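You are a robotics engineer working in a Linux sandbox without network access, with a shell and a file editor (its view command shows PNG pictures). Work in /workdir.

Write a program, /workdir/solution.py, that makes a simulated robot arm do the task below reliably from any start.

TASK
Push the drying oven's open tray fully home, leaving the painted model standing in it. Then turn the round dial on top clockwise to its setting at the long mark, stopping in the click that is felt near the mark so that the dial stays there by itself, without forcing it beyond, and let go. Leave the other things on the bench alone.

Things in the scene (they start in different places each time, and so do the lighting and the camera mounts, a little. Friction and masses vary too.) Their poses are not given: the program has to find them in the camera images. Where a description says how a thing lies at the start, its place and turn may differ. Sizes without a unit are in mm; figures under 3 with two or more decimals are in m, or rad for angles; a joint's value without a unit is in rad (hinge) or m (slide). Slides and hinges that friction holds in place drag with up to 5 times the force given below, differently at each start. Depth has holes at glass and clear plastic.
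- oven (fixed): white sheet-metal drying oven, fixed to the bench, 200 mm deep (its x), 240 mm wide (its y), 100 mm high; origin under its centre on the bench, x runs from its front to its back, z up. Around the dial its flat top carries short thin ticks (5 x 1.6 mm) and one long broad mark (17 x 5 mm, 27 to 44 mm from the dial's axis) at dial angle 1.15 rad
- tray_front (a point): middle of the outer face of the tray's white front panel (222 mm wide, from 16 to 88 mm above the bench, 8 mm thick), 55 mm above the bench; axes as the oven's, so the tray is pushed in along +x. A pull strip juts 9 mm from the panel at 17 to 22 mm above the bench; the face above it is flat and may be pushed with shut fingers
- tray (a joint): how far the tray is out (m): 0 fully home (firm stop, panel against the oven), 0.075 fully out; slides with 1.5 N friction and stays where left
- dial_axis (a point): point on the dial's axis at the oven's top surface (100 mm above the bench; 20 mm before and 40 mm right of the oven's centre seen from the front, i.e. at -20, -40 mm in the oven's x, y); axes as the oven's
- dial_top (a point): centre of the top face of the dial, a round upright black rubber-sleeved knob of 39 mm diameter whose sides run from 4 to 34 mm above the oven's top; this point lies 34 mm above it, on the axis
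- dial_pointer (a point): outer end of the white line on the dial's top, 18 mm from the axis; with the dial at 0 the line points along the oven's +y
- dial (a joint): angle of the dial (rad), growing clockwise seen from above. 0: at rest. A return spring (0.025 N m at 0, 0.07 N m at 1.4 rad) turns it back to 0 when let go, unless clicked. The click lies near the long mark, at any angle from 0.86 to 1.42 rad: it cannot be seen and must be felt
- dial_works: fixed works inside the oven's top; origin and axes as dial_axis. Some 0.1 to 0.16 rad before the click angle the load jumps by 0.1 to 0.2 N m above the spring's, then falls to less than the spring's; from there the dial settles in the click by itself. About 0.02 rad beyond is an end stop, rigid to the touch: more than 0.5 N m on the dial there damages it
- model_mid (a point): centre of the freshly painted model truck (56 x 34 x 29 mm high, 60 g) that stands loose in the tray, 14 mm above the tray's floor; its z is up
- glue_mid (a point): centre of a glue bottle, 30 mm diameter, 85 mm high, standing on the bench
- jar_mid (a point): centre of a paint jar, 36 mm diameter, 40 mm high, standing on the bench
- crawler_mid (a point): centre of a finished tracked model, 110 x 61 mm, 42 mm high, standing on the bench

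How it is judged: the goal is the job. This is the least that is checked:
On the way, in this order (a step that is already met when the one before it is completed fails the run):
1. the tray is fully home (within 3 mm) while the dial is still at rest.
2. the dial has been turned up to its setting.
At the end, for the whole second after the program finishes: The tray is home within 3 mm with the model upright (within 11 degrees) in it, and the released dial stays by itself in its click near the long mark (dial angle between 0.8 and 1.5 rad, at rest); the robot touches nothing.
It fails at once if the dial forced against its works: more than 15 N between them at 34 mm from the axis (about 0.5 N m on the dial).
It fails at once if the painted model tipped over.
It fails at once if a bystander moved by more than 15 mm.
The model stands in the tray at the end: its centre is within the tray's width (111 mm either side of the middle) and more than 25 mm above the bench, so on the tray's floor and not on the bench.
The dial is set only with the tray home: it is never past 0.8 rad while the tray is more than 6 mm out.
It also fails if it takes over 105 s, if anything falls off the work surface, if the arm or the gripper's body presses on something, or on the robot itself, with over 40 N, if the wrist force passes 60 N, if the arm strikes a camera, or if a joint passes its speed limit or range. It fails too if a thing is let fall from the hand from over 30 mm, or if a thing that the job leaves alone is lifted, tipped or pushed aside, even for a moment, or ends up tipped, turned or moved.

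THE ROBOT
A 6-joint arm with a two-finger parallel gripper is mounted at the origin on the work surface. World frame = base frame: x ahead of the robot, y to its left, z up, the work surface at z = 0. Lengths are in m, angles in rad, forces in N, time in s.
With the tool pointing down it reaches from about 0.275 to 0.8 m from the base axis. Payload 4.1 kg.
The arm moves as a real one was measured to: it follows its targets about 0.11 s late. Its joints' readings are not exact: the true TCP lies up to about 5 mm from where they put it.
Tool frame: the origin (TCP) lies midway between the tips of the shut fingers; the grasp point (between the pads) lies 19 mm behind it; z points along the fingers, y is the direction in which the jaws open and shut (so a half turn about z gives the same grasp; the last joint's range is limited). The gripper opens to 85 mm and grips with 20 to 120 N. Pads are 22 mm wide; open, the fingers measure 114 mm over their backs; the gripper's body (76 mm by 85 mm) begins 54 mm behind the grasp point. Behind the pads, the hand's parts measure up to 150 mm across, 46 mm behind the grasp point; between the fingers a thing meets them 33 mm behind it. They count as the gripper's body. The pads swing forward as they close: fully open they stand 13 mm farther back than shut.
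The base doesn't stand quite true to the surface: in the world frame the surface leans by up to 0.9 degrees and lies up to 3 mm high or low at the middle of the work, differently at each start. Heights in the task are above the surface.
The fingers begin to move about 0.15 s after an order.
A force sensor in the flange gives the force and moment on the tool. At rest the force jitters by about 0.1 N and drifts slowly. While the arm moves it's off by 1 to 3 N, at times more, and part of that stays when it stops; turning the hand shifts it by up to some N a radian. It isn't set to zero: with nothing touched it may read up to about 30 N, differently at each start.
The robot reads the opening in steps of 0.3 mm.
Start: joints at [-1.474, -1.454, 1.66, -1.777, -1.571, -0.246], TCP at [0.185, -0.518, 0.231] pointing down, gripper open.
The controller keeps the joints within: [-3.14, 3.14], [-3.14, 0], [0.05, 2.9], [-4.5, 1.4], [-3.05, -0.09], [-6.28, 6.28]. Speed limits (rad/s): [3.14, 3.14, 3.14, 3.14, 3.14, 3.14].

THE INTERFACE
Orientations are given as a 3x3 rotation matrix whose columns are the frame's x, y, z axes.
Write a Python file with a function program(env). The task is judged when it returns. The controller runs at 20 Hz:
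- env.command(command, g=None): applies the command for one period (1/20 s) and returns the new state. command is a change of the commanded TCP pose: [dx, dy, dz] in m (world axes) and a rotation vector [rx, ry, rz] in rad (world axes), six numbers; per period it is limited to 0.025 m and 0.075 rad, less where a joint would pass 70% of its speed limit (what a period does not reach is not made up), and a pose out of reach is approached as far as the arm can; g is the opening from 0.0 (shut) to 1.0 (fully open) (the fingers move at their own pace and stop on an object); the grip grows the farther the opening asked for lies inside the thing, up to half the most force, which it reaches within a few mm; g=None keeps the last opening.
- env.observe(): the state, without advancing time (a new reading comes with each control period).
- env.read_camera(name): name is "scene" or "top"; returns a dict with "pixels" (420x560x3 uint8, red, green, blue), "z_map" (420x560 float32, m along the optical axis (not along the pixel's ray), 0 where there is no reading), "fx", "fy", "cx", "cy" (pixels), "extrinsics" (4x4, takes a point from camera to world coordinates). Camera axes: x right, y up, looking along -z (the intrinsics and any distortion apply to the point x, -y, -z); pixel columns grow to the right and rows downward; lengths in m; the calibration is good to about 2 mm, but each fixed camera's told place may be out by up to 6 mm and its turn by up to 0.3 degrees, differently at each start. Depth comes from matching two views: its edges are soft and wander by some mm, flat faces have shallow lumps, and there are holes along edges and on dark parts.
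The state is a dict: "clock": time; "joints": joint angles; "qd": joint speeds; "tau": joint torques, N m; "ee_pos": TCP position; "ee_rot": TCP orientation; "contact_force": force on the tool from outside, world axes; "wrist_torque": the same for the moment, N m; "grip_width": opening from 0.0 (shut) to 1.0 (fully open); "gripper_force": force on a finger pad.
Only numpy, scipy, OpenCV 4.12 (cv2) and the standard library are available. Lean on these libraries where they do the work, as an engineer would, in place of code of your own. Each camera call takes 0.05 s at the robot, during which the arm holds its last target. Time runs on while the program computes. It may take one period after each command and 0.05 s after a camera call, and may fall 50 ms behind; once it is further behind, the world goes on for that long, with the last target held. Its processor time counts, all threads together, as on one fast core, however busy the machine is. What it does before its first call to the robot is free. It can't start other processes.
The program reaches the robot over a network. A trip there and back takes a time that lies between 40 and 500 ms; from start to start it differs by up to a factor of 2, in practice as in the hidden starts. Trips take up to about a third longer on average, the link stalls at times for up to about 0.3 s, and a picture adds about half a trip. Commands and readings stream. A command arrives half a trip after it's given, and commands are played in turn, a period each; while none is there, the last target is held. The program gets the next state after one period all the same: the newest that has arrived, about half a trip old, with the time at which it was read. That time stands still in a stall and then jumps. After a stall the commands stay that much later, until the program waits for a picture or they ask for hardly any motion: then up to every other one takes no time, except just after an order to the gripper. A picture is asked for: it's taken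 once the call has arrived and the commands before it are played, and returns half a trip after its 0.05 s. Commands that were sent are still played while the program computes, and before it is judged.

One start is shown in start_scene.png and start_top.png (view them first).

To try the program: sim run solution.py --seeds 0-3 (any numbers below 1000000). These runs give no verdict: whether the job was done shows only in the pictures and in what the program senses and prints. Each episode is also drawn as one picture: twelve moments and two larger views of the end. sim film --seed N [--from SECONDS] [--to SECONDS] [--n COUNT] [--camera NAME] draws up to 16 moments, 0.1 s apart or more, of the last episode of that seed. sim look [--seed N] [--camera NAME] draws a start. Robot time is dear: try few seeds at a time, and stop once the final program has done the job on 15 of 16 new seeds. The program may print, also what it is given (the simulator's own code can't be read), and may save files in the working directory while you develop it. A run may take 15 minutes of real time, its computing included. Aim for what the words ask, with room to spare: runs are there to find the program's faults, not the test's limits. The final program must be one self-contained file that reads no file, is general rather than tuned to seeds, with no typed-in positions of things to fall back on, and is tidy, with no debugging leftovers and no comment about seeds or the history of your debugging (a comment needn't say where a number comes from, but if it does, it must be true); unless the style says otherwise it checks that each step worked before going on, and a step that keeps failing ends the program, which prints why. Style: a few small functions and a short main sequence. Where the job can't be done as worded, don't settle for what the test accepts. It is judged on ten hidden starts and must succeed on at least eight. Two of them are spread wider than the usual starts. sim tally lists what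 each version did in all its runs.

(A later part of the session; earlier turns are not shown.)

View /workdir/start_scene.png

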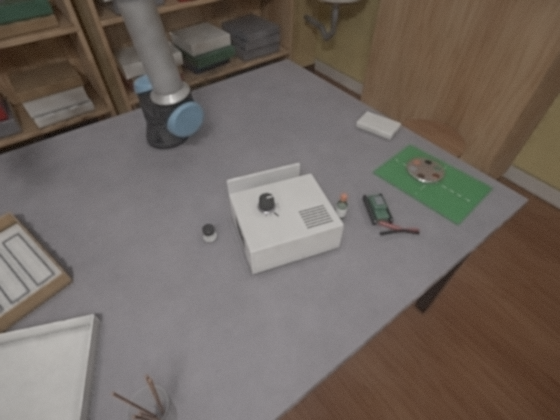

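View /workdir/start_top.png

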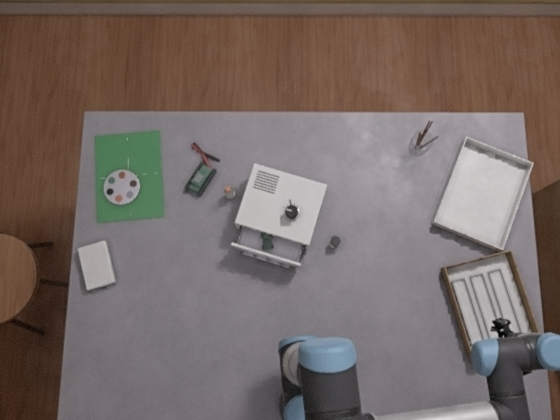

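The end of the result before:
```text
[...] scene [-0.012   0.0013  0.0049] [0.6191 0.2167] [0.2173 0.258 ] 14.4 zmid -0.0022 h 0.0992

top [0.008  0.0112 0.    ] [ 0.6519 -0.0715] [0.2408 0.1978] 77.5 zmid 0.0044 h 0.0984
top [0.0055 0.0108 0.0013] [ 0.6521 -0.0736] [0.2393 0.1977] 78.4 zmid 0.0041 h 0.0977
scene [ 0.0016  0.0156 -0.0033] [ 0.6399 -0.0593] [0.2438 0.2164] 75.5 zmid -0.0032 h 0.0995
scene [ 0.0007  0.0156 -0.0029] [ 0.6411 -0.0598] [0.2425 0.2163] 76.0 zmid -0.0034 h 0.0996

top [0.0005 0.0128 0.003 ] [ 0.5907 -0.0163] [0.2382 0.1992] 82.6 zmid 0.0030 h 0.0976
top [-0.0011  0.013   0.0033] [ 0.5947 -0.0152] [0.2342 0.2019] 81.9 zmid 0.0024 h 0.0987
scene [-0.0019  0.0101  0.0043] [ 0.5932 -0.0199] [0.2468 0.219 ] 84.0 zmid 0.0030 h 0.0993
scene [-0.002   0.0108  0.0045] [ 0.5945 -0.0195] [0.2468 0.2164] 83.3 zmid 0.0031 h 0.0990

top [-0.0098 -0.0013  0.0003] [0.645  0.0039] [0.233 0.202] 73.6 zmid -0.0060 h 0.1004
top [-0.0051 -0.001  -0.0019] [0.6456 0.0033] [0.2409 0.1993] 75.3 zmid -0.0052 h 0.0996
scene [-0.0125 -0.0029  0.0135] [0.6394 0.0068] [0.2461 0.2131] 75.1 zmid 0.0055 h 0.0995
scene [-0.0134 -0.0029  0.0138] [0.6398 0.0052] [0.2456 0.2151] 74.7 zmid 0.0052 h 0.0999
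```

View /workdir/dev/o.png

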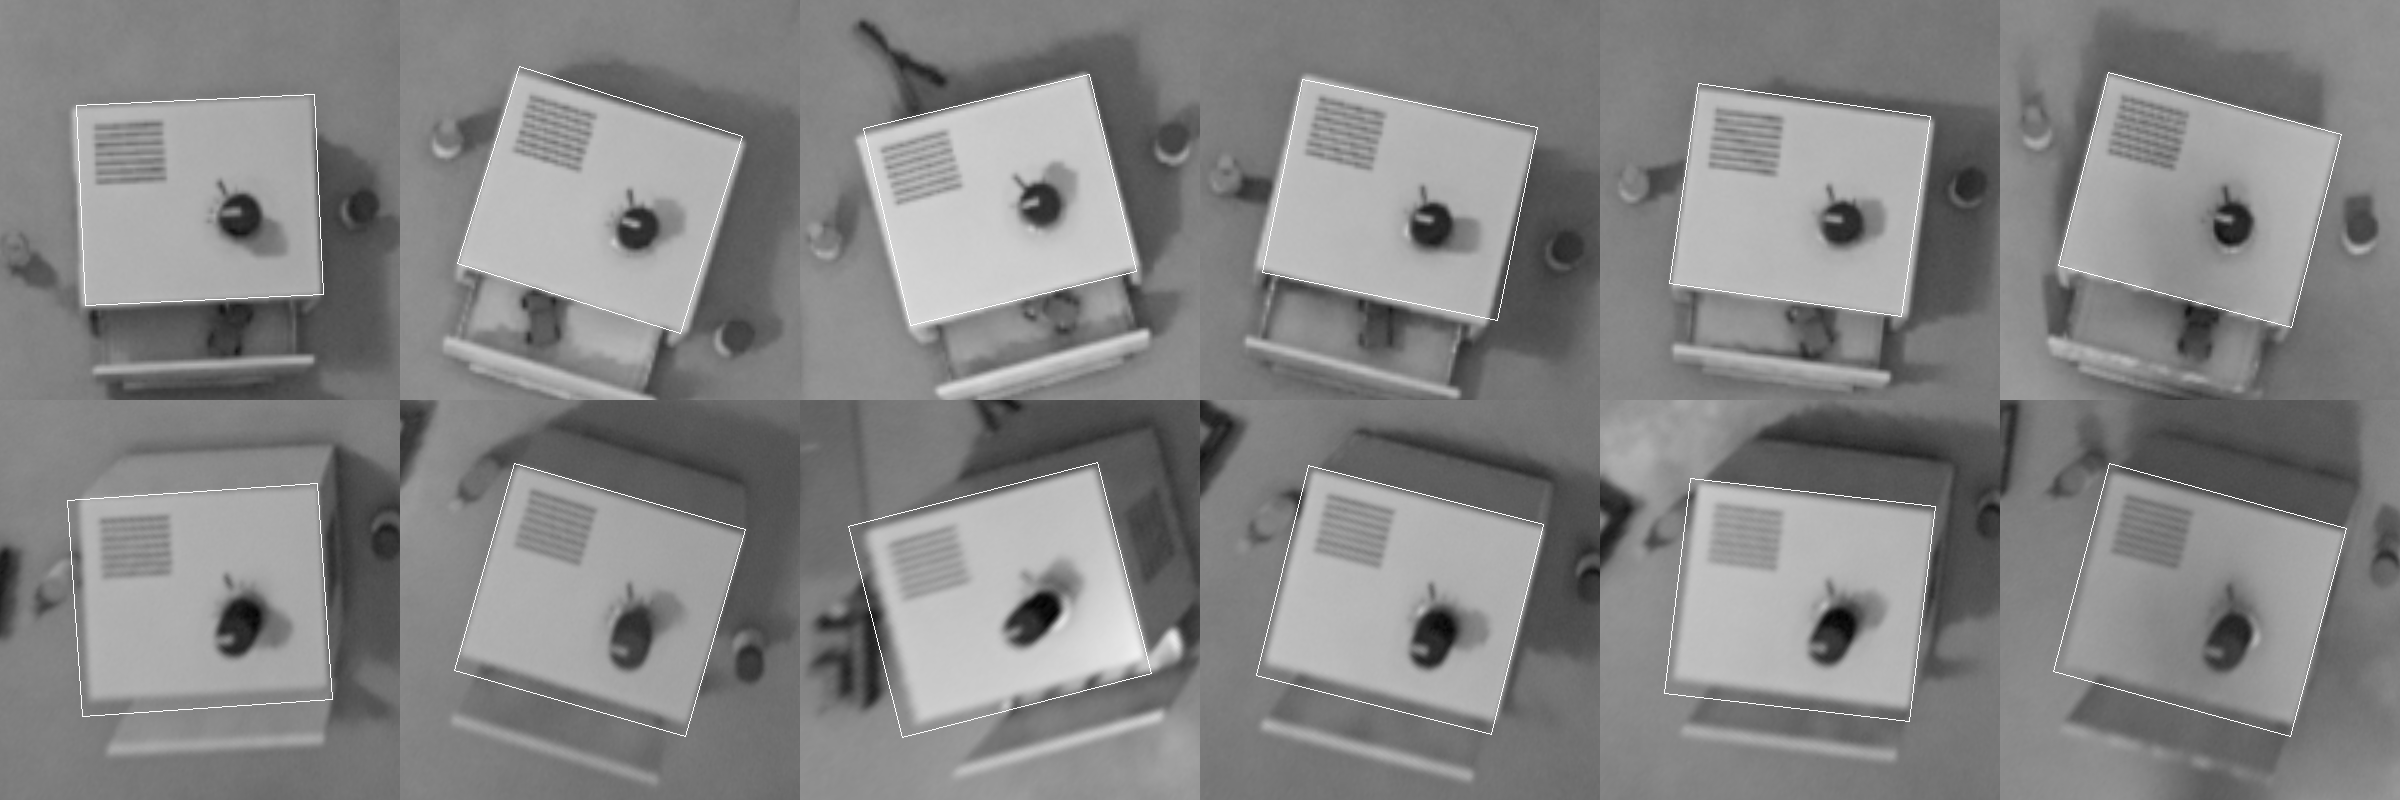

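```bash
cd /workdir; cat > dev/base.py <<'E'
from collections import namedtuple

import cv2
import numpy as np
from scipy.spatial.transform import Rotation

PERIOD = 0.05
OVEN_SIZE = np.array([0.200, 0.240])
OVEN_HEIGHT = 0.100
DIAL_IN_OVEN = np.array([-0.020, -0.040, 0.0])
DIAL_RADIUS = 0.0195
DIAL_HEIGHT = 0.034
class Failure(Exception): pass

def point_cloud(shot):
    v, u = np.nonzero(shot["z_map"] > 0)
    z = shot["z_map"][v, u]
    local = np.c_[(u - shot["cx"]) / shot["fx"] * z, (shot["cy"] - v) / shot["fy"] * z, -z]
    return local @ shot["extrinsics"][:3, :3].T + shot["extrinsics"][:3, 3]

def brightness_at(shot, points):
    local = (points - shot["extrinsics"][:3, 3]) @ shot["extrinsics"][:3, :3]
    u = shot["cx"] - shot["fx"] * local[..., 0] / local[..., 2]
    v = shot["cy"] + shot["fy"] * local[..., 1] / local[..., 2]
    grey = shot["pixels"].astype(np.float32).mean(axis=2)
    return cv2.remap(grey, u.astype(np.float32), v.astype(np.float32), cv2.INTER_LINEAR)

def fit_bench(cloud):
    near = cloud[(np.abs(cloud[:, 0] - 0.55) < 0.3) & (np.abs(cloud[:, 1]) < 0.4)][::3]
    design = np.c_[near[:, :2], np.ones(len(near))]
    plane = np.zeros(3)
    for band in (0.035, 0.015, 0.012):
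        flat = np.abs(near[:, 2] - design @ plane) < band
        plane = np.linalg.lstsq(design[flat], near[flat, 2], rcond=None)[0]
    return plane

def find_oven_top(cloud, plane):
    cell = 0.004
    height = cloud[:, 2] - cloud[:, :2] @ plane[:2] - plane[2]
    level = cloud[np.abs(height - OVEN_HEIGHT - 0.01) < 0.03]
    grid, xs, ys = np.histogram2d(level[:, 0], level[:, 1], [np.arange(0.15, 1.0, cell), np.arange(-0.6, 0.6, cell)])
    mask = cv2.morphologyEx((grid > 0).astype(np.uint8), cv2.MORPH_CLOSE, np.ones((3, 3)))
    mask = cv2.morphologyEx(mask, cv2.MORPH_OPEN, cv2.getStructuringElement(cv2.MORPH_ELLIPSE, (9, 9)))
    for outline in cv2.findContours(mask, cv2.RETR_EXTERNAL, cv2.CHAIN_APPROX_NONE)[0]:
        xy = np.c_[xs[outline[:, 0, 1]], ys[outline[:, 0, 0]]] + cell / 2
        centre, size, angle = cv2.minAreaRect(xy.astype(np.float32))
        if np.all(np.abs(np.sort(size) - OVEN_SIZE) < 0.035):
            yaw = np.radians(angle if size[0] < size[1] else angle + 90)
            return np.array(centre), yaw
    raise Failure("no oven")

def find_dial(shot, plane, centre):
    steps = np.arange(-0.08, 0.08, 0.001)
    xy = centre + np.stack(np.meshgrid(steps, steps, indexing="ij"), axis=-1)
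    z = xy @ plane[:2] + plane[2] + OVEN_HEIGHT + 0.019
    view = brightness_at(shot, np.dstack([xy, z]))
    dark = (view < 0.55 * np.median(view)).astype(np.uint8)
    dark = cv2.morphologyEx(dark, cv2.MORPH_OPEN, cv2.getStructuringElement(cv2.MORPH_ELLIPSE, (9, 9)))
    blobs = cv2.findContours(dark, cv2.RETR_EXTERNAL, cv2.CHAIN_APPROX_NONE)[0]
    m = cv2.moments(cv2.convexHull(max(blobs, key=cv2.contourArea)))
    return xy[0, 0] + 0.001 * np.array([m["m01"], m["m00"] and m["m10"]]) / m["m00"], m['m00']

def survey(shots):
    res=[]
    for shot in shots:
        P=point_cloud(shot);pl=fit_bench(P);c,yaw=find_oven_top(P,pl);d,a=find_dial(shot,pl,c)
        off=Rotation.from_euler('z',yaw).apply(DIAL_IN_OVEN)[:2]
        if off@(d-c)<0: yaw-=np.pi;off=-off
        print('dial',d.round(4),'area',a,'vs rect',(d-c-off).round(4),'yaw %.3f'%yaw)
        res.append([*d,pl@[*d,1],yaw,*pl[:2]])
    x,y,z,yaw,a,b=np.mean(res,0)
    R=(Rotation.from_rotvec([b,-a,0])*Rotation.from_euler('z',yaw)).as_matrix()
    return np.array([x,y,.4*z+OVEN_HEIGHT]),R
E
cat > dev/t2.py <<'E'
import sys,glob,pickle;sys.path.insert(0,'dev')
from base import *
for f in sorted(glob.glob('dev/cap_*.pkl')):
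    d=pickle.load(open(f,'rb'))
    print(survey(d['top'][:2]+d['scene'][:2])[0])
E
python3 dev/t2.py
cat > dev/exp1_body.py <<'E'
import pickle,time
class Arm:
    def __init__(s,env):
        s.env=env;s.state=env.observe();s.pos=s.state['ee_pos'].copy();s.rot=s.state['ee_rot'].copy();s.log=[];s.tag='';s.g=1
    def step(s,dp=np.zeros(3),dr=np.zeros(3),g=None):
        s.pos=s.pos+dp;s.rot=Rotation.from_rotvec(dr).as_matrix()@s.rot
        if g is not None:s.g=g
        s.state=s.env.command(np.r_[dp,dr],g)
        s.log.append(dict(s.state,cp=s.pos,cr=s.rot,tag=s.tag,g=s.g))
    def move(s,p,R=None,v=.25,w=.9,g=None):
        dp=p-s.pos;dr=np.zeros(3) if R is None else Rotation.from_matrix(R@s.rot.T).as_rotvec()
        n=int(max(np.linalg.norm(dp)/v,np.linalg.norm(dr)/w,.2)*1.5/PERIOD)+1
        t=np.linspace(0,1,n+1)
        for k in np.diff(t*t*(3-2*t)): s.step(dp*k,dr*k,g);g=None
    def wait(s,T,g=None):
        for _ in range(int(T/PERIOD)): s.step(g=g);g=None
        return np.mean([l['contact_force'] for l in s.log[-4:]],0)
def program(env):
    a=Arm(env)
    try: run(env,a)
    finally: pickle.dump(a.log,open('/workdir/dev/log_%d.pkl'%time.time_ns(),'wb'))
def run(env,a):
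    D,R=survey([env.read_camera(c) for c in('top','scene')])
    print(D,R)
    down=R@np.diag([1,-1,-1.]);X,Y,Z=R.T
    tilt=Rotation.from_rotvec(-Y*.35).as_matrix()@down
    home=D+R@[-.088-.0103,.04,-.048]
    a.tag='go';a.move(home-X*.105+Z*.17,tilt,g=0);a.move(home-X*.105,v=.15)
    f0=a.wait(1);print(a.pos-a.state['ee_pos'])
    a.tag='push';a.move(home-X*.016,v=.03)
    for i in range(250):
        a.step(X*.003*PERIOD)
        if (f0-a.state['contact_force'])@X>14:break
    a.wait(1);print('stop',(a.state['ee_pos']-home)@R)
    D=D+X*((a.state['ee_pos']-home)@X)
    a.tag='back';a.move(a.pos-X*.03,v=.06);a.move(a.pos+Z*.13);G=D+Z*.012
    a.move(G+Z*.06,down,g=1);a.wait(.3);a.move(G+Z*.006,v=.06)
    a.tag='pre';f0=a.wait(1.2,g=.8);c=[]
    for sg in(1,-1):
        a.tag='probe%d'%sg
        for i in range(250):
            a.step(sg*Y*.004*PERIOD)
            if (f0-a.state['contact_force'])@Y*sg>5:break
        c.append((a.state['ee_pos']-G)@Y);a.wait(.8)
        if sg==1:a.move(a.pos-Y*.02,v=.04)
    print(c,a.state['grip_width']);G=G+Y*np.mean(c)
    a.tag='grip';a.move(G,v=.04);a.wait(1,g=.55)
    for g in np.arange(.52,.40,-.01):
        a.wait(.5,g=g)
        if a.state['gripper_force']>25:break
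    a.wait(1);a.tag='turn'
    for i in range(12):a.step(dr=-Z*.005)
    a.wait(1)
    a.tag='open';a.wait(1.5,g=.8);a.move(G+Z*.06)
E
cat dev/base.py dev/exp1_body.py > dev/exp1.py; rm -f dev/log_*; sim run dev/exp1.py --seeds 0; ls pics
```

```text
dial [ 0.6037 -0.113 ] area 1525.5 vs rect [-0.0029  0.0007] yaw 0.029
dial [ 0.6036 -0.1129] area 1529.5 vs rect [-0.0052  0.0016] yaw 0.043
dial [ 0.6062 -0.1081] area 2097.5 vs rect [ 0.0085 -0.0075] yaw 0.040
dial [ 0.606  -0.1079] area 2093.5 vs rect [ 0.0071 -0.0059] yaw 0.040
[ 0.60487907 -0.11045297  0.09806966]
dial [ 0.5789 -0.1721] area 1350.0 vs rect [-0.0007 -0.004 ] yaw -0.322
dial [ 0.5789 -0.172 ] area 1349.5 vs rect [-0.0011 -0.0034] yaw -0.305
dial [ 0.5787 -0.1758] area 1858.0 vs rect [ 0.0103 -0.0031] yaw -0.286
dial [ 0.5787 -0.1759] area 1852.0 vs rect [ 0.0097 -0.0042] yaw -0.291
[ 0.57880683 -0.17391764  0.10188502]
dial [0.6081 0.1783] area 1387.0 vs rect [-0.003  -0.0002] yaw 0.298
dial [0.608  0.1784] area 1396.0 vs rect [0.0031 0.0008] yaw 0.223
dial [0.6171 0.1669] area 1866.5 vs rect [ 0.007  -0.0053] yaw 0.253
dial [0.6171 0.1669] area 1893.5 vs rect [ 0.0072 -0.0049] yaw 0.245
[0.61259588 0.17261217 0.09878283]
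dial [ 0.6211 -0.1041] area 1516.5 vs rect [-0.0021  0.0017] yaw -0.221
dial [ 0.6211 -0.1042] area 1515.5 vs rect [-0.0021  0.0036] yaw -0.216
dial [ 0.6191 -0.1011] area 2064.5 vs rect [ 0.0087 -0.0083] yaw -0.257
dial [ 0.6191 -0.1011] area 2055.0 vs rect [ 0.0091 -0.0079] yaw -0.255
[ 0.62009386 -0.10264025  0.09989251]
dial [ 0.5672 -0.0571] area 1430.5 vs rect [ 0.001  -0.0035] yaw -0.111
dial [ 0.5671 -0.0573] area 1417.5 vs rect [-0.0016 -0.0053] yaw -0.157
dial [ 0.5783 -0.0638] area 2059.5 vs rect [ 0.0095 -0.0084] yaw -0.142
dial [ 0.5782 -0.0636] area 2081.0 vs rect [ 0.0076 -0.0072] yaw -0.114
[ 0.57266044 -0.06043595  0.10088704]
dial [ 0.6177 -0.0279] area 1291.0 vs rect [0.0023 0.0007] yaw -0.269
dial [ 0.6177 -0.0278] area 1300.5 vs rect [0.0024 0.0023] yaw -0.245
dial [ 0.6139 -0.031 ] area 1666.0 vs rect [ 0.0043 -0.0044] yaw -0.254
dial [ 0.6141 -0.0312] area 1646.0 vs rect [ 0.004 -0.004] yaw -0.245
[ 0.61584915 -0.02948508  0.10010941]
seed 0: ran (43.57 s)
  peaks (forces smoothed over 0.04 s; joint_speed as a share of its limit): {'wrist_N': 36.45, 'joint_speed': 0.34}
  printed:
    dial [ 0.5789 -0.1721] area 1350.0 vs rect [-0.0007 -0.004 ] yaw -0.322
    dial [ 0.5787 -0.1758] area 1861.0 vs rect [ 0.0086 -0.006 ] yaw -0.288
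    [ 0.57881924 -0.173944    0.10189527] [[ 0.9538645   0.30021638  0.00355474]
     [-0.30016402  0.95382625 -0.01081884]
     [-0.0066386   0.0092527   0.99993516]]
    [-6.20245907e-06  2.36576738e-06 -4.66741293e-06]
    stop [-0.00441227  0.0003741  -0.0003924 ]
    [np.float64(0.01225872208880511), np.float64(-0.01831955531166216)] 0.8018149882903982
seed 0 drawn, picture: /workdir/pics/film_7_0.png
1 run
film_7_0.png
```

```bash
cd /workdir; cat > dev/plot.py <<'E'
import numpy as np,cv2
def plot(series,fn,W=1600,H=220):
    ims=[]
    for name,x,ys in series:
        im=np.full((H,W,3),255,np.uint8);ys=np.array(ys,float).reshape(len(x),-1);x=np.array(x)
        lo,hi=ys.min(),ys.max()+1e-9
        fx=lambda x_:70+(x_-x.min())/(np.ptp(x)+1e-9)*(W-80);fy=lambda y:H-20-(y-lo)/(hi-lo)*(H-35)
        for y in np.linspace(lo,hi,5):
            cv2.line(im,(70,int(fy(y))),(W,int(fy(y))),(220,)*3);cv2.putText(im,'%.3f'%y,(0,int(fy(y))),0,.45,(0,0,0))
        for t in np.linspace(x.min(),x.max(),16):
            cv2.line(im,(int(fx(t)),0),(int(fx(t)),H-20),(220,)*3);cv2.putText(im,'%.2f'%t,(int(fx(t))-20,H-4),0,.45,(0,0,0))
        for y,c in zip(ys.T,[(0,0,220),(0,150,0),(220,0,0),(0,0,0)]):
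            cv2.polylines(im,[np.int32(np.c_[fx(x),fy(y)])],False,c,1,cv2.LINE_AA)
        cv2.putText(im,name,(80,14),0,.5,(0,0,0));ims.append(im)
    cv2.imwrite(fn,np.vstack(ims))
E
cat > dev/p1.py <<'E'
import sys,glob,pickle;sys.path.insert(0,'dev')
from plot import *
L=pickle.load(open(sorted(glob.glob('dev/log_*'))[-1],'rb'))
A=lambda k:np.array([l[k] for l in L])
t=A('clock');tag=A('tag')
for k in dict.fromkeys(tag):print(k,t[tag==k][[0,-1]])
R=L[-1]['cr']@np.diag([1,-1,-1]);F=A('contact_force')@R;M=A('wrist_torque')@R
plot([('F',t,F-F[0]),('M',t,M-M[0]),('Mz',t,M[:,2]),('err mm',t,np.clip((A('cp')-A('ee_pos'))@R*1e3,-5,5)),('g',t,np.c_[A('g'),A('grip_width')]),('gf',t,A('gripper_force'))],'dev/o.png')
np.set_printoptions(precision=3,suppress=True,linewidth=200)
for k in('push','probe1'):
  i=np.nonzero(tag==k)[0][-1]
  for j in range(i-38,i,2):print(k,'%.2f'%t[j],(L[j]['cp']-L[i]['cp'])@R*1e3,(L[j]['ee_pos']-L[i]['cp'])@R*1e3,F[j]-F[0])
for j in np.nonzero((tag=='grip')|(tag=='turn'))[0][::4]:print(tag[j],'%.2f %.3f %.4f %.2f'%(t[j],L[j]['g'],L[j]['grip_width'],L[j]['gripper_force']),F[j]-F[0],M[j]-M[0])
E
python3 dev/p1.py
```

View /workdir/dev/o.png

View /workdir/pics/film_7_0.png

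```text
go [0.4667 6.0583]
push [ 6.1167 15.7417]
back [15.8083 19.8083]
pre [19.8583 20.9583]
probe1 [21.0083 26.2167]
probe-1 [26.2667 30.85  ]
grip [30.9083 38.6   ]
turn [38.6583 40.2167]
open [40.2417 42.1083]
push 13.87 [-2.695 -0.162 -0.   ] [-3.824  0.07  -0.22 ] [-13.181  -2.254   1.524]
push 13.95 [-2.396 -0.144 -0.   ] [-3.577  0.087 -0.227] [-13.541  -2.138   1.405]
push 14.07 [-2.096 -0.126 -0.   ] [-3.228  0.115 -0.223] [-13.31   -1.98    1.349]
push 14.14 [-1.797 -0.108 -0.   ] [-3.001  0.132 -0.223] [-13.112  -1.971   0.956]
push 14.27 [-1.497 -0.09  -0.   ] [-2.628  0.153 -0.224] [-13.494  -2.476   1.518]
push 14.36 [-1.198 -0.072 -0.   ] [-2.352  0.177 -0.219] [-13.267  -2.205   1.189]
push 14.47 [-0.898 -0.054 -0.   ] [-2.028  0.186 -0.221] [-13.005  -2.261   1.457]
push 14.57 [-0.599 -0.036 -0.   ] [-1.727  0.211 -0.218] [-13.028  -2.327   1.665]
push 14.66 [-0.299 -0.018 -0.   ] [-1.486  0.231 -0.238] [-15.809  -2.405   2.749]
push 14.76 [0. 0. 0.] [-1.342  0.247 -0.299] [-21.313  -2.658   6.881]
push 14.87 [0. 0. 0.] [-1.199  0.267 -0.338] [-28.048  -2.983  11.423]
push 14.96 [0. 0. 0.] [-1.092  0.28  -0.386] [-33.575  -3.29   15.595]
push 15.06 [0. 0. 0.] [-1.045  0.285 -0.405] [-36.062  -3.295  17.155]
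push 15.17 [0. 0. 0.] [-1.033  0.297 -0.393] [-36.29   -3.744  17.46 ]
push 15.26 [0. 0. 0.] [-1.034  0.306 -0.393] [-36.256  -3.741  17.373]
push 15.36 [0. 0. 0.] [-1.04   0.31  -0.398] [-35.984  -3.693  17.318]
push 15.46 [0. 0. 0.] [-1.035  0.319 -0.398] [-35.915  -3.371  17.593]
push 15.54 [0. 0. 0.] [-1.03   0.309 -0.39 ] [-36.091  -3.507  17.446]
push 15.66 [0. 0. 0.] [-1.029  0.318 -0.393] [-36.012  -3.528  16.987]
probe1 24.32 [-1.127 18.766 -0.   ] [-1.029 17.148 -0.   ] [-5.714 -4.79  -0.204]
probe1 24.41 [-1.151 19.165 -0.   ] [-1.034 17.321  0.016] [-5.688 -6.206  0.009]
probe1 24.50 [-1.175 19.565 -0.   ] [-1.038 17.446  0.011] [-5.468 -7.842 -0.221]
probe1 24.61 [-1.199 19.964 -0.   ] [-1.039 17.628  0.035] [-5.274 -9.136  0.049]
probe1 24.71 [-1.199 19.964 -0.   ] [-1.045 17.81   0.046] [ -5.496 -11.486  -0.261]
probe1 24.82 [-1.199 19.964 -0.   ] [-1.04  17.985  0.055] [ -5.738 -13.518  -0.321]
probe1 24.92 [-1.199 19.964 -0.   ] [-1.042 18.152  0.075] [ -5.483 -15.411  -0.377]
probe1 25.02 [-1.199 19.964 -0.   ] [-1.039 18.305  0.086] [ -5.402 -17.07   -0.29 ]
probe1 25.11 [-1.199 19.964 -0.   ] [-1.039 18.362  0.091] [ -5.239 -17.961  -0.894]
probe1 25.22 [-1.199 19.964 -0.   ] [-1.033 18.369  0.098] [ -5.111 -18.036  -0.382]
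probe1 25.32 [-1.199 19.964 -0.   ] [-1.037 18.366  0.09 ] [ -5.08  -17.904  -0.615]
probe1 25.42 [-1.199 19.964 -0.   ] [-1.042 18.363  0.091] [ -5.1   -17.857  -0.531]
probe1 25.51 [-1.148 19.106 -0.   ] [-1.034 18.365  0.091] [ -5.082 -18.033  -0.401]
probe1 25.61 [-1.012 16.845 -0.   ] [-1.041 18.356  0.091] [ -5.063 -17.859  -0.535]
probe1 25.69 [-0.82  13.647 -0.   ] [-1.033 18.171  0.076] [ -5.351 -16.515  -0.354]
probe1 25.81 [-0.6    9.982 -0.   ] [-1.013 17.388  0.037] [-5.744 -7.524 -0.198]
probe1 25.91 [-0.379  6.317 -0.   ] [-0.926 15.54  -0.005] [-5.986 -3.969  0.131]
probe1 26.02 [-0.187  3.119 -0.   ] [-0.712 11.999  0.01 ] [-6.033 -3.875  0.335]
probe1 26.11 [-0.052  0.858 -0.   ] [-0.52   8.678 -0.002] [-5.408 -4.138  0.393]
grip 30.91 0.800 0.8018 7.25 [-6.759 10.694  1.948] [ 3.587  0.255 -0.082]
grip 31.09 0.800 0.8018 7.06 [-6.454 10.3    1.796] [ 3.487  0.278 -0.078]
grip 31.32 0.800 0.7986 0.00 [-5.556 -4.186 -0.068] [-0.32   0.021 -0.066]
grip 31.51 0.800 0.7986 0.00 [-6.292 -4.322  0.445] [-0.299  0.044 -0.071]
grip 31.72 0.550 0.7986 0.00 [-5.914 -4.03  -0.048] [-0.271  0.035 -0.072]
grip 31.82 0.550 0.7986 0.00 [-5.605 -4.239  0.393] [-0.274  0.035 -0.065]
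grip 32.11 0.550 0.5506 0.00 [-5.603 -4.424  0.002] [-0.294  0.025 -0.073]
grip 32.29 0.550 0.5506 0.00 [-5.594 -4.475  0.18 ] [-0.286  0.027 -0.066]
grip 32.51 0.550 0.5506 0.00 [-5.648 -4.344  0.215] [-0.296  0.03  -0.07 ]
grip 32.72 0.520 0.5506 0.00 [-5.727 -4.515  0.007] [-0.302  0.03  -0.071]
grip 32.91 0.520 0.5506 0.00 [-5.662 -4.463  0.103] [-0.3    0.02  -0.076]
grip 33.11 0.520 0.5184 0.00 [-5.854 -4.617  0.394] [-0.297  0.026 -0.08 ]
grip 33.31 0.510 0.5184 0.00 [-5.552 -4.379  0.143] [-0.289  0.024 -0.072]
grip 33.49 0.510 0.5088 0.00 [-5.622 -4.398  0.317] [-0.292  0.032 -0.07 ]
grip 33.71 0.500 0.5088 0.00 [-5.582 -4.614  0.335] [-0.299  0.029 -0.075]
grip 33.92 0.500 0.5088 0.00 [-5.67  -4.878  0.309] [-0.299  0.018 -0.072]
grip 34.12 0.500 0.4991 0.00 [-5.553 -4.436  0.311] [-0.295  0.029 -0.069]
grip 34.32 0.490 0.4991 0.00 [-5.566 -4.623 -0.061] [-0.295  0.022 -0.07 ]
grip 34.51 0.490 0.4895 0.00 [-5.528 -4.816  0.203] [-0.298  0.029 -0.069]
grip 34.69 0.480 0.4895 0.00 [-5.62  -4.638  0.211] [-0.293  0.024 -0.067]
grip 34.91 0.480 0.4895 0.00 [-5.509 -4.483  0.339] [-0.291  0.021 -0.075]
grip 35.12 0.480 0.4798 0.00 [-5.306 -4.415  0.171] [-0.291  0.027 -0.073]
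grip 35.31 0.470 0.4798 0.00 [-6.052 -4.547  0.39 ] [-0.293  0.023 -0.071]
grip 35.52 0.470 0.4701 0.00 [-5.694 -4.515  0.112] [-0.292  0.026 -0.075]
grip 35.71 0.460 0.4701 0.00 [-5.572 -4.777  0.088] [-0.305  0.03  -0.071]
grip 35.91 0.460 0.4701 0.00 [-5.558 -4.772 -0.056] [-0.301  0.028 -0.071]
grip 36.11 0.460 0.4605 0.00 [-5.699 -4.54   0.22 ] [-0.291  0.032 -0.072]
grip 36.31 0.450 0.4605 0.00 [-5.527 -4.656  0.503] [-0.297  0.021 -0.073]
grip 36.51 0.450 0.4508 6.64 [-6.195 -4.071  1.339] [-0.129  0.168 -0.068]
grip 36.72 0.440 0.4508 6.65 [-6.257 -3.94   1.243] [-0.134  0.156 -0.07 ]
grip 36.92 0.440 0.4508 6.65 [-6.173 -3.779  1.396] [-0.129  0.159 -0.07 ]
grip 37.11 0.440 0.4444 19.89 [-6.924 -4.04   2.277] [-0.119  0.328 -0.072]
grip 37.31 0.430 0.4444 19.89 [-6.722 -3.758  2.492] [-0.114  0.333 -0.072]
grip 37.52 0.430 0.4379 34.49 [-7.551 -3.758  3.69 ] [-0.105  0.5   -0.069]
grip 37.72 0.430 0.4379 34.49 [-7.5   -3.718  3.54 ] [-0.105  0.495 -0.072]
grip 37.92 0.430 0.4379 34.49 [-7.744 -3.746  3.667] [-0.102  0.498 -0.072]
grip 38.12 0.430 0.4379 34.49 [-7.664 -3.926  3.435] [-0.099  0.5   -0.074]
grip 38.29 0.430 0.4379 34.49 [-7.469 -3.406  3.71 ] [-0.104  0.493 -0.069]
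grip 38.51 0.430 0.4379 34.49 [-7.661 -3.953  3.686] [-0.102  0.492 -0.066]
turn 38.72 0.430 0.4379 34.49 [-7.672 -3.518  4.034] [-0.102  0.497 -0.072]
turn 38.92 0.430 0.4379 34.46 [-7.372 -3.535  3.728] [-0.103  0.49  -0.04 ]
turn 39.12 0.430 0.4379 34.46 [-7.867 -3.248  3.547] [-0.103  0.507 -0.031]
turn 39.32 0.430 0.4379 34.46 [-7.6   -3.644  3.543] [-0.115  0.501 -0.032]
turn 39.52 0.430 0.4379 34.46 [-7.741 -3.38   3.458] [-0.109  0.5   -0.037]
turn 39.72 0.430 0.4379 34.46 [-7.6   -3.374  3.672] [-0.111  0.507 -0.034]
turn 39.91 0.430 0.4379 34.46 [-7.481 -3.589  3.893] [-0.112  0.507 -0.038]
turn 40.12 0.430 0.4379 34.46 [-7.466 -3.404  3.636] [-0.112  0.498 -0.027]
```

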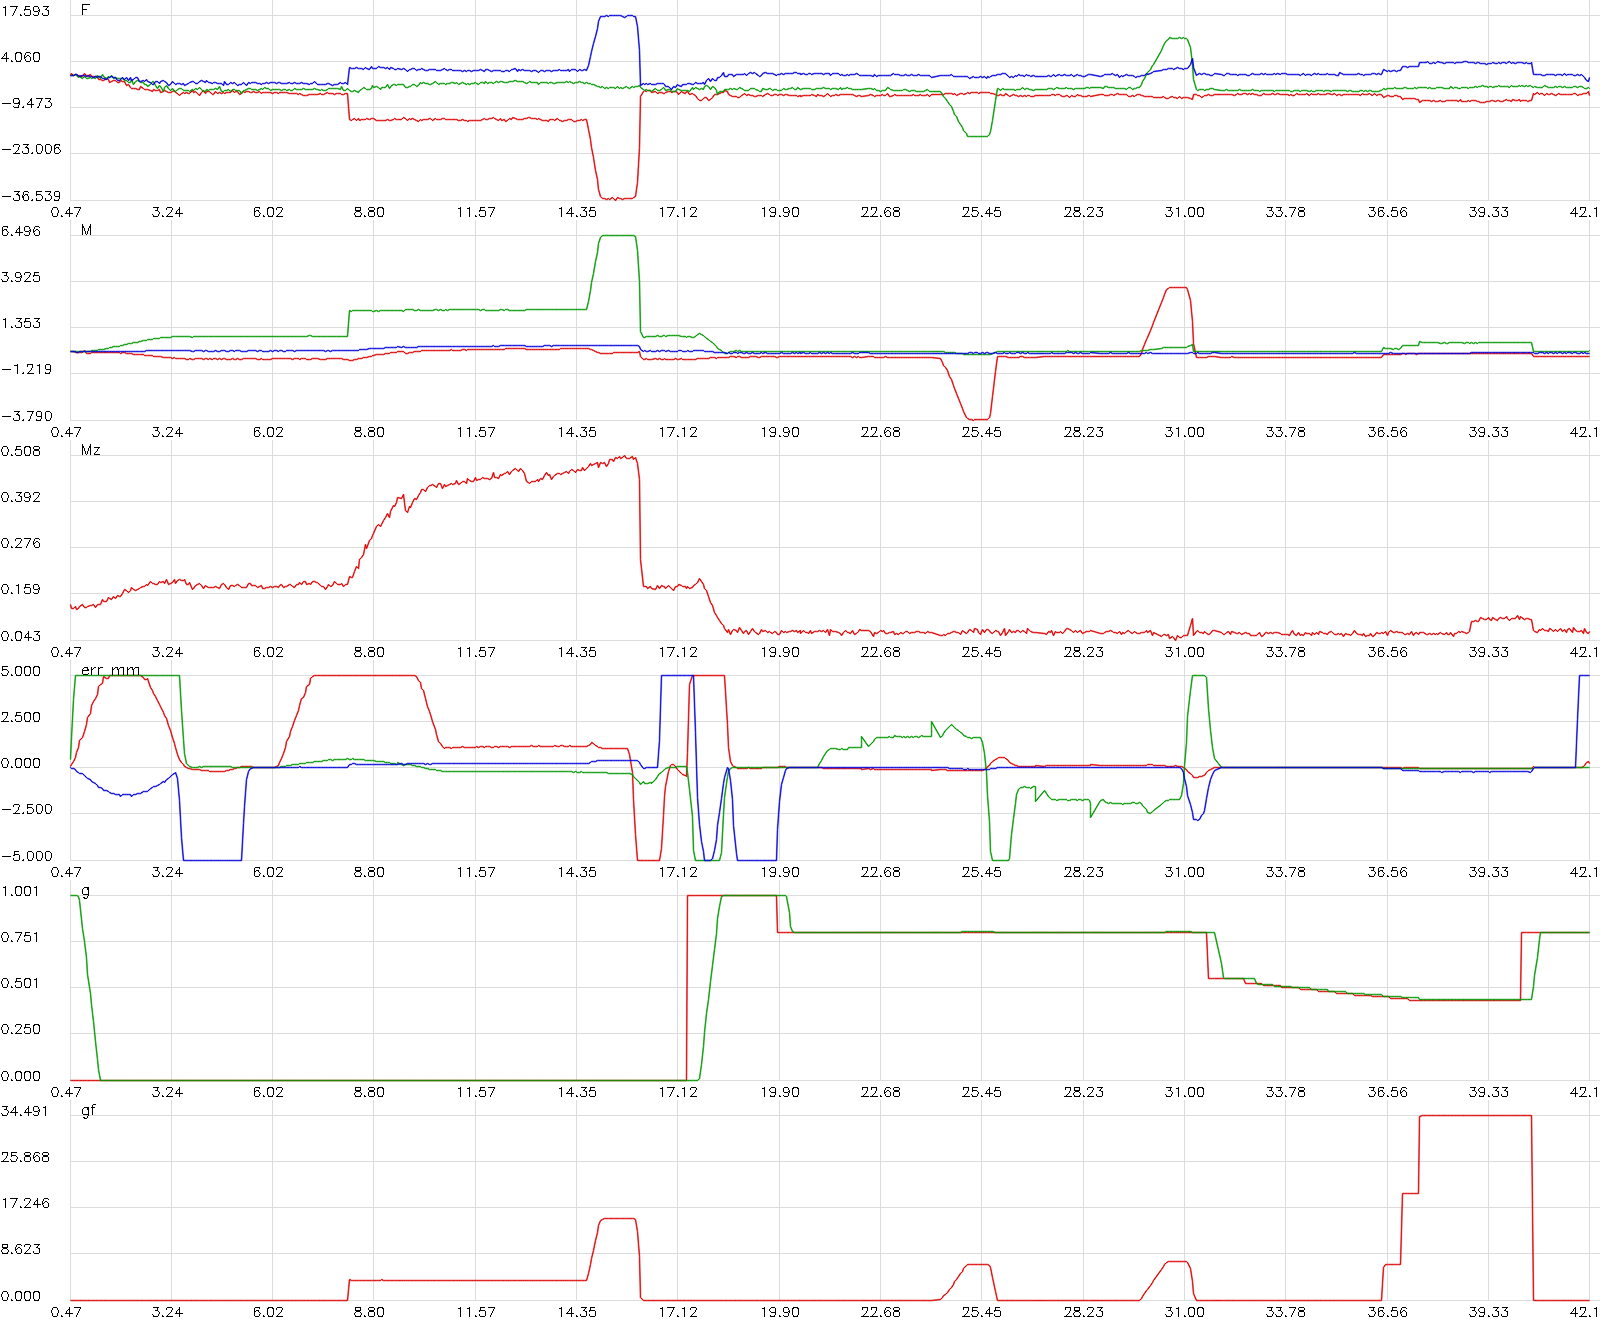

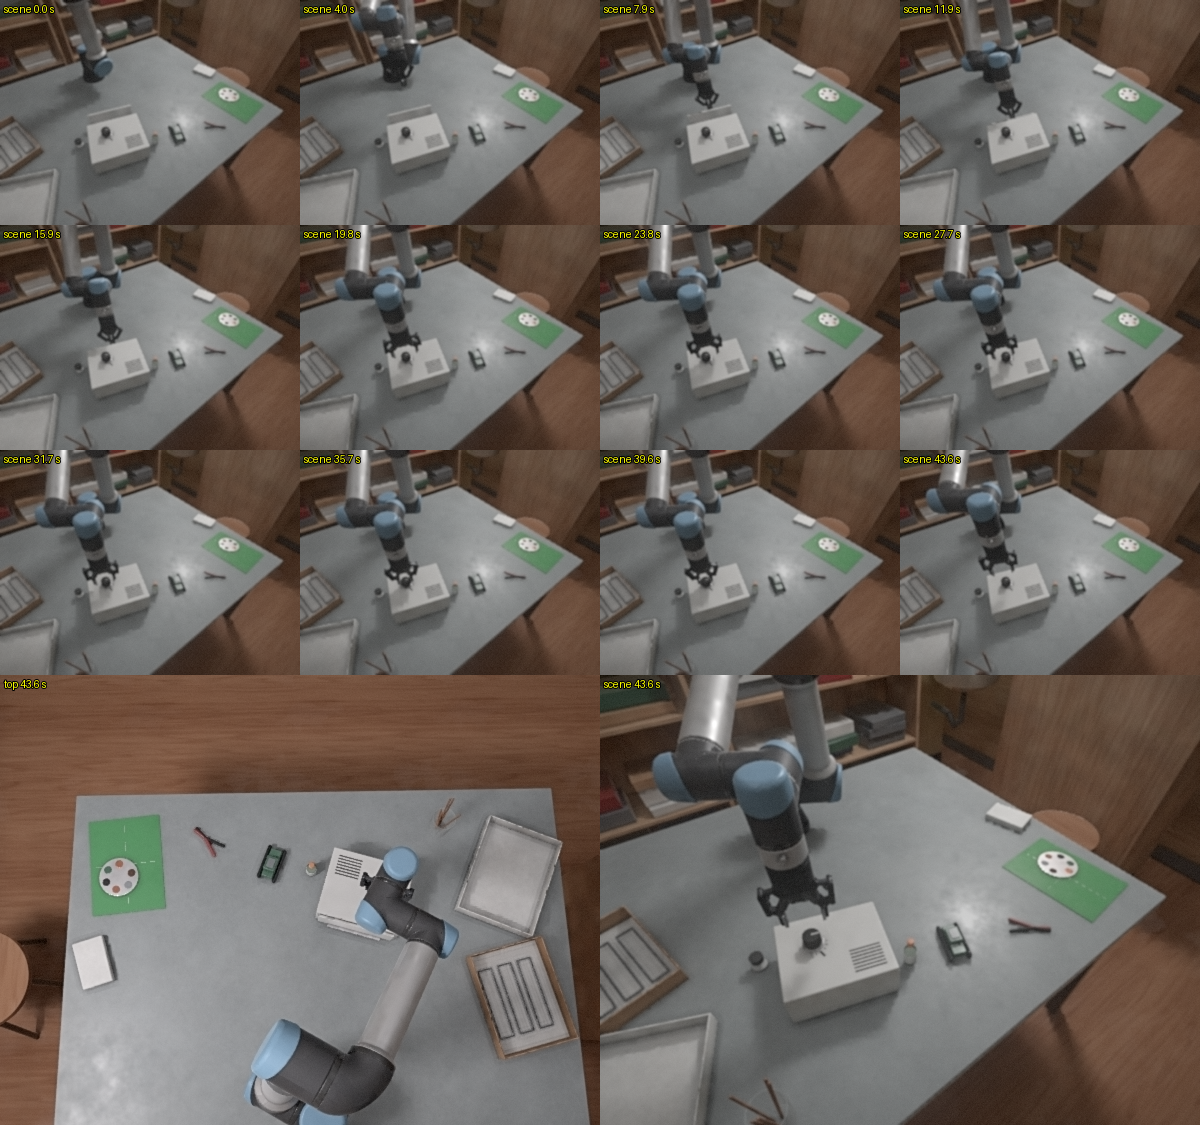

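```bash
cd /workdir; cat > solution.py <<'E'
"""Push the drying oven's tray home, then turn its dial into the click.

The cameras place the oven to about a centimetre; the tray's stop, the dial's
axis and the click are then found by touch.
"""
from collections import deque

import cv2
import numpy as np
from scipy.spatial.transform import Rotation

PERIOD = 0.05

# The oven, in its own axes (m, rad).
OVEN_SIZE = np.array([0.200, 0.240])
OVEN_HEIGHT = 0.100
DIAL_IN_OVEN = np.array([-0.020, -0.040, 0.0])
DIAL_HEIGHT = 0.034
DIAL_DIAMETER = 0.039
SHUT_PANEL = np.array([-0.108, 0.0, 0.052 - OVEN_HEIGHT]) - DIAL_IN_OVEN  # from the dial's foot
TRAY_TRAVEL = 0.075
CLICK_RANGE = (0.86, 1.42)
RIDGE_TO_CLICK = 0.16  # the load jumps at most this far before the click

# The hand.
JAW_SPAN = 0.085
PAD_HALF_WIDTH = 0.011
SENSOR_LEVER = 0.25  # from the force sensor to the pads
POINT_DOWN = np.diag([1.0, -1.0, -1.0])
PUSH_TILT = 0.35  # lets the fingertips lead the rest of the hand
PROBE_OPENING = 0.8
GRIP_HEIGHT = 0.012  # of the TCP above the oven's top
HOVER_HEIGHT = 0.075
PLACE_ERROR = 0.016  # allowance for the errors of cameras and arm together


class Failure(Exception):
    """A step did not work."""


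# ---------------------------------------------------------------- seeing

def point_cloud(shot):
    """World points of the pixels that have a depth reading."""
    v, u = np.nonzero(shot["z_map"] > 0)
    z = shot["z_map"][v, u]
    local = np.c_[(u - shot["cx"]) / shot["fx"] * z, (shot["cy"] - v) / shot["fy"] * z, -z]
    return local @ shot["extrinsics"][:3, :3].T + shot["extrinsics"][:3, 3]


def brightness_at(shot, points):
    """Grey levels that a camera sees at a grid of world points."""
    local = (points - shot["extrinsics"][:3, 3]) @ shot["extrinsics"][:3, :3]
    u = shot["cx"] - shot["fx"] * local[..., 0] / local[..., 2]
    v = shot["cy"] + shot["fy"] * local[..., 1] / local[..., 2]
    grey = shot["pixels"].astype(np.float32).mean(axis=2)
    return cv2.remap(grey, u.astype(np.float32), v.astype(np.float32), cv2.INTER_LINEAR)


def blobs(mask):
    """Outlines of the parts of a mask that are at least 9 cells across."""
    mask = cv2.morphologyEx(mask, cv2.MORPH_OPEN, cv2.getStructuringElement(cv2.MORPH_ELLIPSE, (9, 9)))
    return cv2.findContours(mask, cv2.RETR_EXTERNAL, cv2.CHAIN_APPROX_NONE)[0]


def fit_bench(cloud):
    """The bench in front of the robot as (a, b, c) with z = a x + b y + c."""
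    near = cloud[(np.abs(cloud[:, 0] - 0.55) < 0.3) & (np.abs(cloud[:, 1]) < 0.4)][::3]
    design = np.c_[near[:, :2], np.ones(len(near))]
    plane = np.zeros(3)
    for band in (0.035, 0.015, 0.012):
        flat = np.abs(near[:, 2] - design @ plane) < band
        plane = np.linalg.lstsq(design[flat], near[flat, 2], rcond=None)[0]
    return plane


def find_oven_top(cloud, bench):
    """Centre of the oven's top and its yaw, the latter only up to a half turn."""
    cell = 0.004
    height = cloud[:, 2] - cloud[:, :2] @ bench[:2] - bench[2]
    level = cloud[(height > OVEN_HEIGHT - 0.02) & (height < OVEN_HEIGHT + 0.04)]
    edges = [np.arange(0.15, 1.1, cell), np.arange(-0.7, 0.7, cell)]
    counts, xs, ys = np.histogram2d(level[:, 0], level[:, 1], edges)
    for outline in blobs(cv2.morphologyEx(np.uint8(counts > 0), cv2.MORPH_CLOSE, np.ones((3, 3)))):
        xy = np.c_[xs[outline[:, 0, 1]], ys[outline[:, 0, 0]]] + cell / 2
        centre, size, angle = cv2.minAreaRect(xy.astype(np.float32))
        if np.all(np.abs(np.sort(size) - OVEN_SIZE) < 0.035):
            return np.array(centre), np.radians(angle if size[0] < size[1] else angle + 90)
    raise Failure("no top of the oven's size in view")


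def find_knob(shot, bench, centre):
    """x, y of the black knob near the given point of the oven's top."""
    cell = 0.001
    steps = np.arange(-0.085, 0.085, cell)
    xy = centre + np.stack(np.meshgrid(steps, steps), axis=-1)
    z = xy @ bench[:2] + bench[2] + OVEN_HEIGHT + DIAL_HEIGHT / 2 + 0.002
    view = brightness_at(shot, np.dstack([xy, z]))
    for outline in blobs(np.uint8(view < 0.55 * np.median(view))):
        hull = cv2.moments(cv2.convexHull(outline))
        if 0.7 < hull["m00"] * cell**2 / (np.pi * DIAL_DIAMETER**2 / 4) < 2.4:
            return xy[0, 0] + cell * np.array([hull["m10"], hull["m01"]]) / hull["m00"]
    raise Failure("no dial in view on the oven")


def sight_oven(shot):
    """The foot of the dial's axis and the oven's orientation, as one picture has them."""
    cloud = point_cloud(shot)
    bench = fit_bench(cloud)
    centre, yaw = find_oven_top(cloud, bench)
    knob = find_knob(shot, bench, centre)
    offset = Rotation.from_euler("z", yaw).apply(DIAL_IN_OVEN)[:2]
    if offset @ (knob - centre) < 0:
        yaw, offset = yaw + np.pi, -offset
    if np.linalg.norm(centre + offset - knob) > 0.022:
        raise Failure("the dial is not where the oven's outline puts it")
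    turn = Rotation.from_rotvec([bench[1], -bench[0], 0]) * Rotation.from_euler("z", yaw)
    return np.r_[knob, bench @ np.r_[knob, 1] + OVEN_HEIGHT], turn


def locate_oven(env):
    """The foot of the dial's axis and the oven's axes, averaged over both cameras."""
    sightings = []
    for camera in ("top", "scene") * 2:
        try:
            sightings.append(sight_oven(env.read_camera(camera)))
        except Failure as reason:
            print(f"{camera} camera: {reason}")
    if not sightings:
        raise Failure("the oven was not found")
    feet, turns = zip(*sightings)
    dial = np.mean(feet, axis=0)
    dial[2] = (dial[2] + OVEN_HEIGHT) / 2  # the nominal height is about as good as the seen one
    return dial, Rotation.concatenate(turns).mean().as_matrix()


# ---------------------------------------------------------------- moving

class Arm:
    """Keeps the commanded pose and the latest readings."""

    def __init__(self, env):
        self.env = env
        self.state = env.observe()
        self.recent = deque([self.state], maxlen=8)
        self.pos = np.array(self.state["ee_pos"])
        self.rot = np.array(self.state["ee_rot"])

    def step(self, shift=(0, 0, 0), turn=(0, 0, 0), opening=None):
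        self.pos = self.pos + shift
        self.rot = Rotation.from_rotvec(turn).as_matrix() @ self.rot
        self.state = self.env.command(np.r_[shift, turn], opening)
        if self.state["clock"] > self.recent[-1]["clock"]:
            self.recent.append(self.state)

    def mean(self, key, count=4):
        return np.mean([state[key] for state in self.recent][-count:], axis=0)

    def wait(self, seconds):
        """Hold until a reading arrives that is this much newer than the present one."""
        until = self.state["clock"] + seconds
        while self.state["clock"] < until:
            self.step()

    def settle(self):
        """Hold until the readings show the arm at its target."""
        for _ in range(60):
            self.step()
            askew = Rotation.from_matrix(self.rot @ self.state["ee_rot"].T).magnitude()
            if np.linalg.norm(self.pos - self.state["ee_pos"]) < 0.0005 and askew < 0.003:
                return self.wait(0.25)
        raise Failure("the arm did not reach its target")

    def move(self, pos, rot=None, speed=0.25, guard=None):
        """Go in a straight line; fail if the force changes by more than `guard`."""
        shift = pos - self.pos
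        turn = np.zeros(3) if rot is None else Rotation.from_matrix(rot @ self.rot.T).as_rotvec()
        duration = 1.5 * max(np.linalg.norm(shift) / speed, np.linalg.norm(turn) / 0.8, 0.2)
        phase = np.linspace(0, 1, int(duration / PERIOD) + 2)
        start, unloaded = self.pos, self.mean("contact_force")
        for share in np.diff(3 * phase**2 - 2 * phase**3):
            self.step(share * shift, share * turn)
            if guard and np.linalg.norm(self.state["contact_force"] - unloaded) > guard:
                self.move(start)
                raise Failure("the hand met something in its way")

    def set_jaws(self, opening):
        self.step(opening=opening)
        for _ in range(60):
            if abs(self.state["grip_width"] - opening) < 0.015:
                return self.wait(0.25)
            self.step()
        raise Failure("the fingers did not reach their opening")

    def feel(self, direction, reach, speed, lead, touching):
        """Creep until `touching()`, and return the TCP's place there.

        The target never runs more than `lead` ahead of the last reading,
        which bounds the contact force however late the readings come.
        """
        start, deadline = self.pos, self.state["clock"] + 30
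        while not touching():
            if (self.pos - start) @ direction > reach or self.state["clock"] > deadline:
                raise Failure("no contact where one was expected")
            room = lead - (self.pos - self.state["ee_pos"]) @ direction
            self.step(direction * np.clip(room, 0, speed * PERIOD))
        return np.array(self.state["ee_pos"])


# ---------------------------------------------------------------- the tray

def push_tray(arm, dial, axes):
    """Push the tray to its stop; return how far beyond the expected place the stop was."""
    inward, left, up = axes.T
    tilted = Rotation.from_rotvec(-PUSH_TILT * left).as_matrix() @ axes @ POINT_DOWN
    home = dial + axes @ SHUT_PANEL - inward * PAD_HALF_WIDTH * np.cos(PUSH_TILT)
    start = home - inward * (TRAY_TRAVEL + PLACE_ERROR + 0.012)

    arm.step(opening=0.0)
    arm.move(start + 0.16 * up, tilted)
    arm.move(start + 0.05 * up, speed=0.2)
    arm.move(start, speed=0.07, guard=12)
    arm.settle()
    unloaded = arm.mean("contact_force")
    arm.move(home - inward * PLACE_ERROR, speed=0.03, guard=25)
    stop = arm.feel(inward, 2 * PLACE_ERROR, speed=0.003, lead=0.0008,
                    touching=lambda: (unloaded - arm.mean("contact_force", 2)) @ inward > 14)
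    arm.move(arm.pos - 0.025 * inward, speed=0.06)
    arm.move(arm.pos + (HOVER_HEIGHT - SHUT_PANEL[2]) * up)
    return (stop - home) @ inward


# ---------------------------------------------------------------- the dial

def centre_on_dial(arm, dial, axes):
    """Lower the open jaws around the knob and touch it with each pad to find its middle."""
    _, left, up = axes.T
    arm.step(opening=1.0)
    arm.move(dial + HOVER_HEIGHT * up, axes @ POINT_DOWN)
    arm.set_jaws(1.0)
    arm.move(dial + GRIP_HEIGHT * up, speed=0.05, guard=12)
    arm.set_jaws(PROBE_OPENING)
    arm.settle()

    play = PROBE_OPENING * JAW_SPAN - DIAL_DIAMETER
    touches = []
    for side in (left, -left):
        touches.append(arm.feel(side, play + 0.004, speed=0.006, lead=0.002,
                                touching=lambda: arm.state["gripper_force"] > 2))
        arm.wait(0.6)
        back = play / 2 if len(touches) == 2 else play - 0.006
        arm.move(touches[-1] - back * side, speed=0.04)
        arm.settle()
    span = (touches[0] - touches[1]) @ left
    print("span", span, "centre", (np.mean(touches, axis=0) - dial) @ axes)
    if abs(span - play) > 0.005:
        raise Failure("what the pads touched is not as wide as the dial")
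    arm.move(arm.pos + left * ((np.mean(touches, axis=0) - arm.pos) @ left), speed=0.02)
    arm.settle()


def give_way(arm, unloaded, up):
    """A small shift that eases the sideways load between the hand and the knob."""
    sideways = np.cross(up, arm.mean("wrist_torque", 2) - unloaded) / SENSOR_LEVER
    return np.clip(sideways * 6e-5, -0.002, 0.002) * PERIOD


def grip_dial(arm, up):
    """Close on the knob; return the moment that the wrist read before the touch."""
    opening = (DIAL_DIAMETER + 0.002) / JAW_SPAN
    arm.set_jaws(opening)
    unloaded = arm.mean("wrist_torque")
    while arm.state["gripper_force"] < 20:
        opening -= 0.01
        if opening * JAW_SPAN < DIAL_DIAMETER - 0.006:
            raise Failure("the jaws found no dial to grip")
        arm.step(opening=opening)
        for _ in range(12):
            arm.step(give_way(arm, unloaded, up))
    return unloaded


def turn_to_click(arm, up, unloaded):
    start = arm.rot
    angle = lambda rot: -Rotation.from_matrix(rot @ start.T).as_rotvec() @ up
    hist = []
    base = None
    while angle(arm.rot) < 1.5:
        a = angle(arm.state["ee_rot"])
        load = (arm.mean("wrist_torque", 2) - unloaded) @ up
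        hist.append((a, load))
        if base is None and a > 0.62:
            b = np.median([l for x, l in hist if a - 0.12 < x < a - 0.02])
            if load > b + 0.05:
                base = b
                print("ridge", a, b)
        if base is not None and load < base + 0.01:
            print("fall", a)
            break
        if load > 0.36:
            print("overload", a)
            break
        rate = 0.25 if angle(arm.rot) < 0.6 else 0.07 if base is None else 0.025
        arm.step(give_way(arm, unloaded, up), -up * rate * PERIOD)
    arm.wait(1.0)


def program(env):
    arm = Arm(env)
    try:
        dial, axes = locate_oven(env)
        inward, _, up = axes.T
        beyond = push_tray(arm, dial, axes)
        print("beyond", beyond)
        dial = dial + inward * beyond
        centre_on_dial(arm, dial, axes)
        unloaded = grip_dial(arm, up)
        turn_to_click(arm, up, unloaded)
        arm.set_jaws(1.0)
        arm.move(arm.pos + 0.1 * up)
        arm.move(arm.pos - 0.2 * inward)
        arm.settle()
        env.read_camera("top")
        env.read_camera("scene")
    except Failure as reason:
        print("Stopped:", reason)
E
cat > dev/wrap.py <<'E'

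_program=program
def program(env):
    import pickle,sys
    log=[];shots=[]
    class W:
        def observe(s):return env.observe()
        def read_camera(s,n):
            c=env.read_camera(n);shots.append((n,len(log),c));return c
        def command(s,c,g=None):
            st=env.command(c,g);f=sys._getframe();names=[]
            while f: names.append(f.f_code.co_name);f=f.f_back
            log.append(dict(st,c=np.array(c),g=g,tag=names[:names.index('program')][::-1]));return st
    try:_program(W())
    finally:
        n='%05d'%(abs(log[0]['ee_pos'][0]*0+shots[0][2]['extrinsics'][0,3])*1e6%1e5)
        print('log',n);pickle.dump((log,shots),open('/workdir/dev/L_%s.pkl'%n,'wb'))
E
cat solution.py dev/wrap.py > dev/run.py; sim run dev/run.py --seeds 1-2
cat > dev/p2.py <<'E'
import sys,glob,pickle;sys.path.insert(0,'dev')
from plot import *
from scipy.spatial.transform import Rotation as Ro
S=[]
for n in sys.argv[1:]:
    L,sh=pickle.load(open('dev/L_%s.pkl'%n,'rb'))
    T=[l for l in L if 'turn_to_click' in l['tag']]
    A=lambda k:np.array([l[k] for l in T])
    up=-T[0]['ee_rot'][:,2];ang=-Ro.from_matrix(A('ee_rot')@T[0]['ee_rot'].T).as_rotvec()@up
    M=A('wrist_torque')-T[0]['wrist_torque'];t=A('clock');k=ang>ang.max()-.2
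    S+=[(n+' Mz vs ang',ang,M@up),('zoom',ang[k],(M@up)[k]),('Mxy vs t, gf/30',t,np.c_[M[:,:2],A('gripper_force')/30])]
    print(n,'shift',(T[-1]['ee_pos']-T[0]['ee_pos'])*1e3)
plot(S,'dev/o.png')
E
```

```text
seed 1: ran (60.17 s)
  peaks (forces smoothed over 0.04 s; joint_speed as a share of its limit): {'wrist_N': 19.17, 'joint_speed': 0.38}
  printed:
    beyond 0.002128051711271702
    span 0.030196101977667113 centre [ 2.08451845e-05 -6.03427112e-03  1.20266976e-02]
    ridge 0.9556155267103654 0.09497997770373037
    fall 1.0680072628423953
    log 44482
seed 2: ran (57.07 s)
  peaks (forces smoothed over 0.04 s; joint_speed as a share of its limit): {'wrist_N': 20.87, 'joint_speed': 0.37}
  printed:
    beyond -0.000947702955054665
    span 0.030183466707289126 centre [ 1.21374448e-05 -3.50845948e-03  1.20176537e-02]
    ridge 1.1159215378571041 0.12914001999776695
    overload 1.1326735432949258
    log 29716
seed 1 drawn, picture: /workdir/pics/film_9_1.png
seed 2 drawn, picture: /workdir/pics/film_9_2.png
2 run
```

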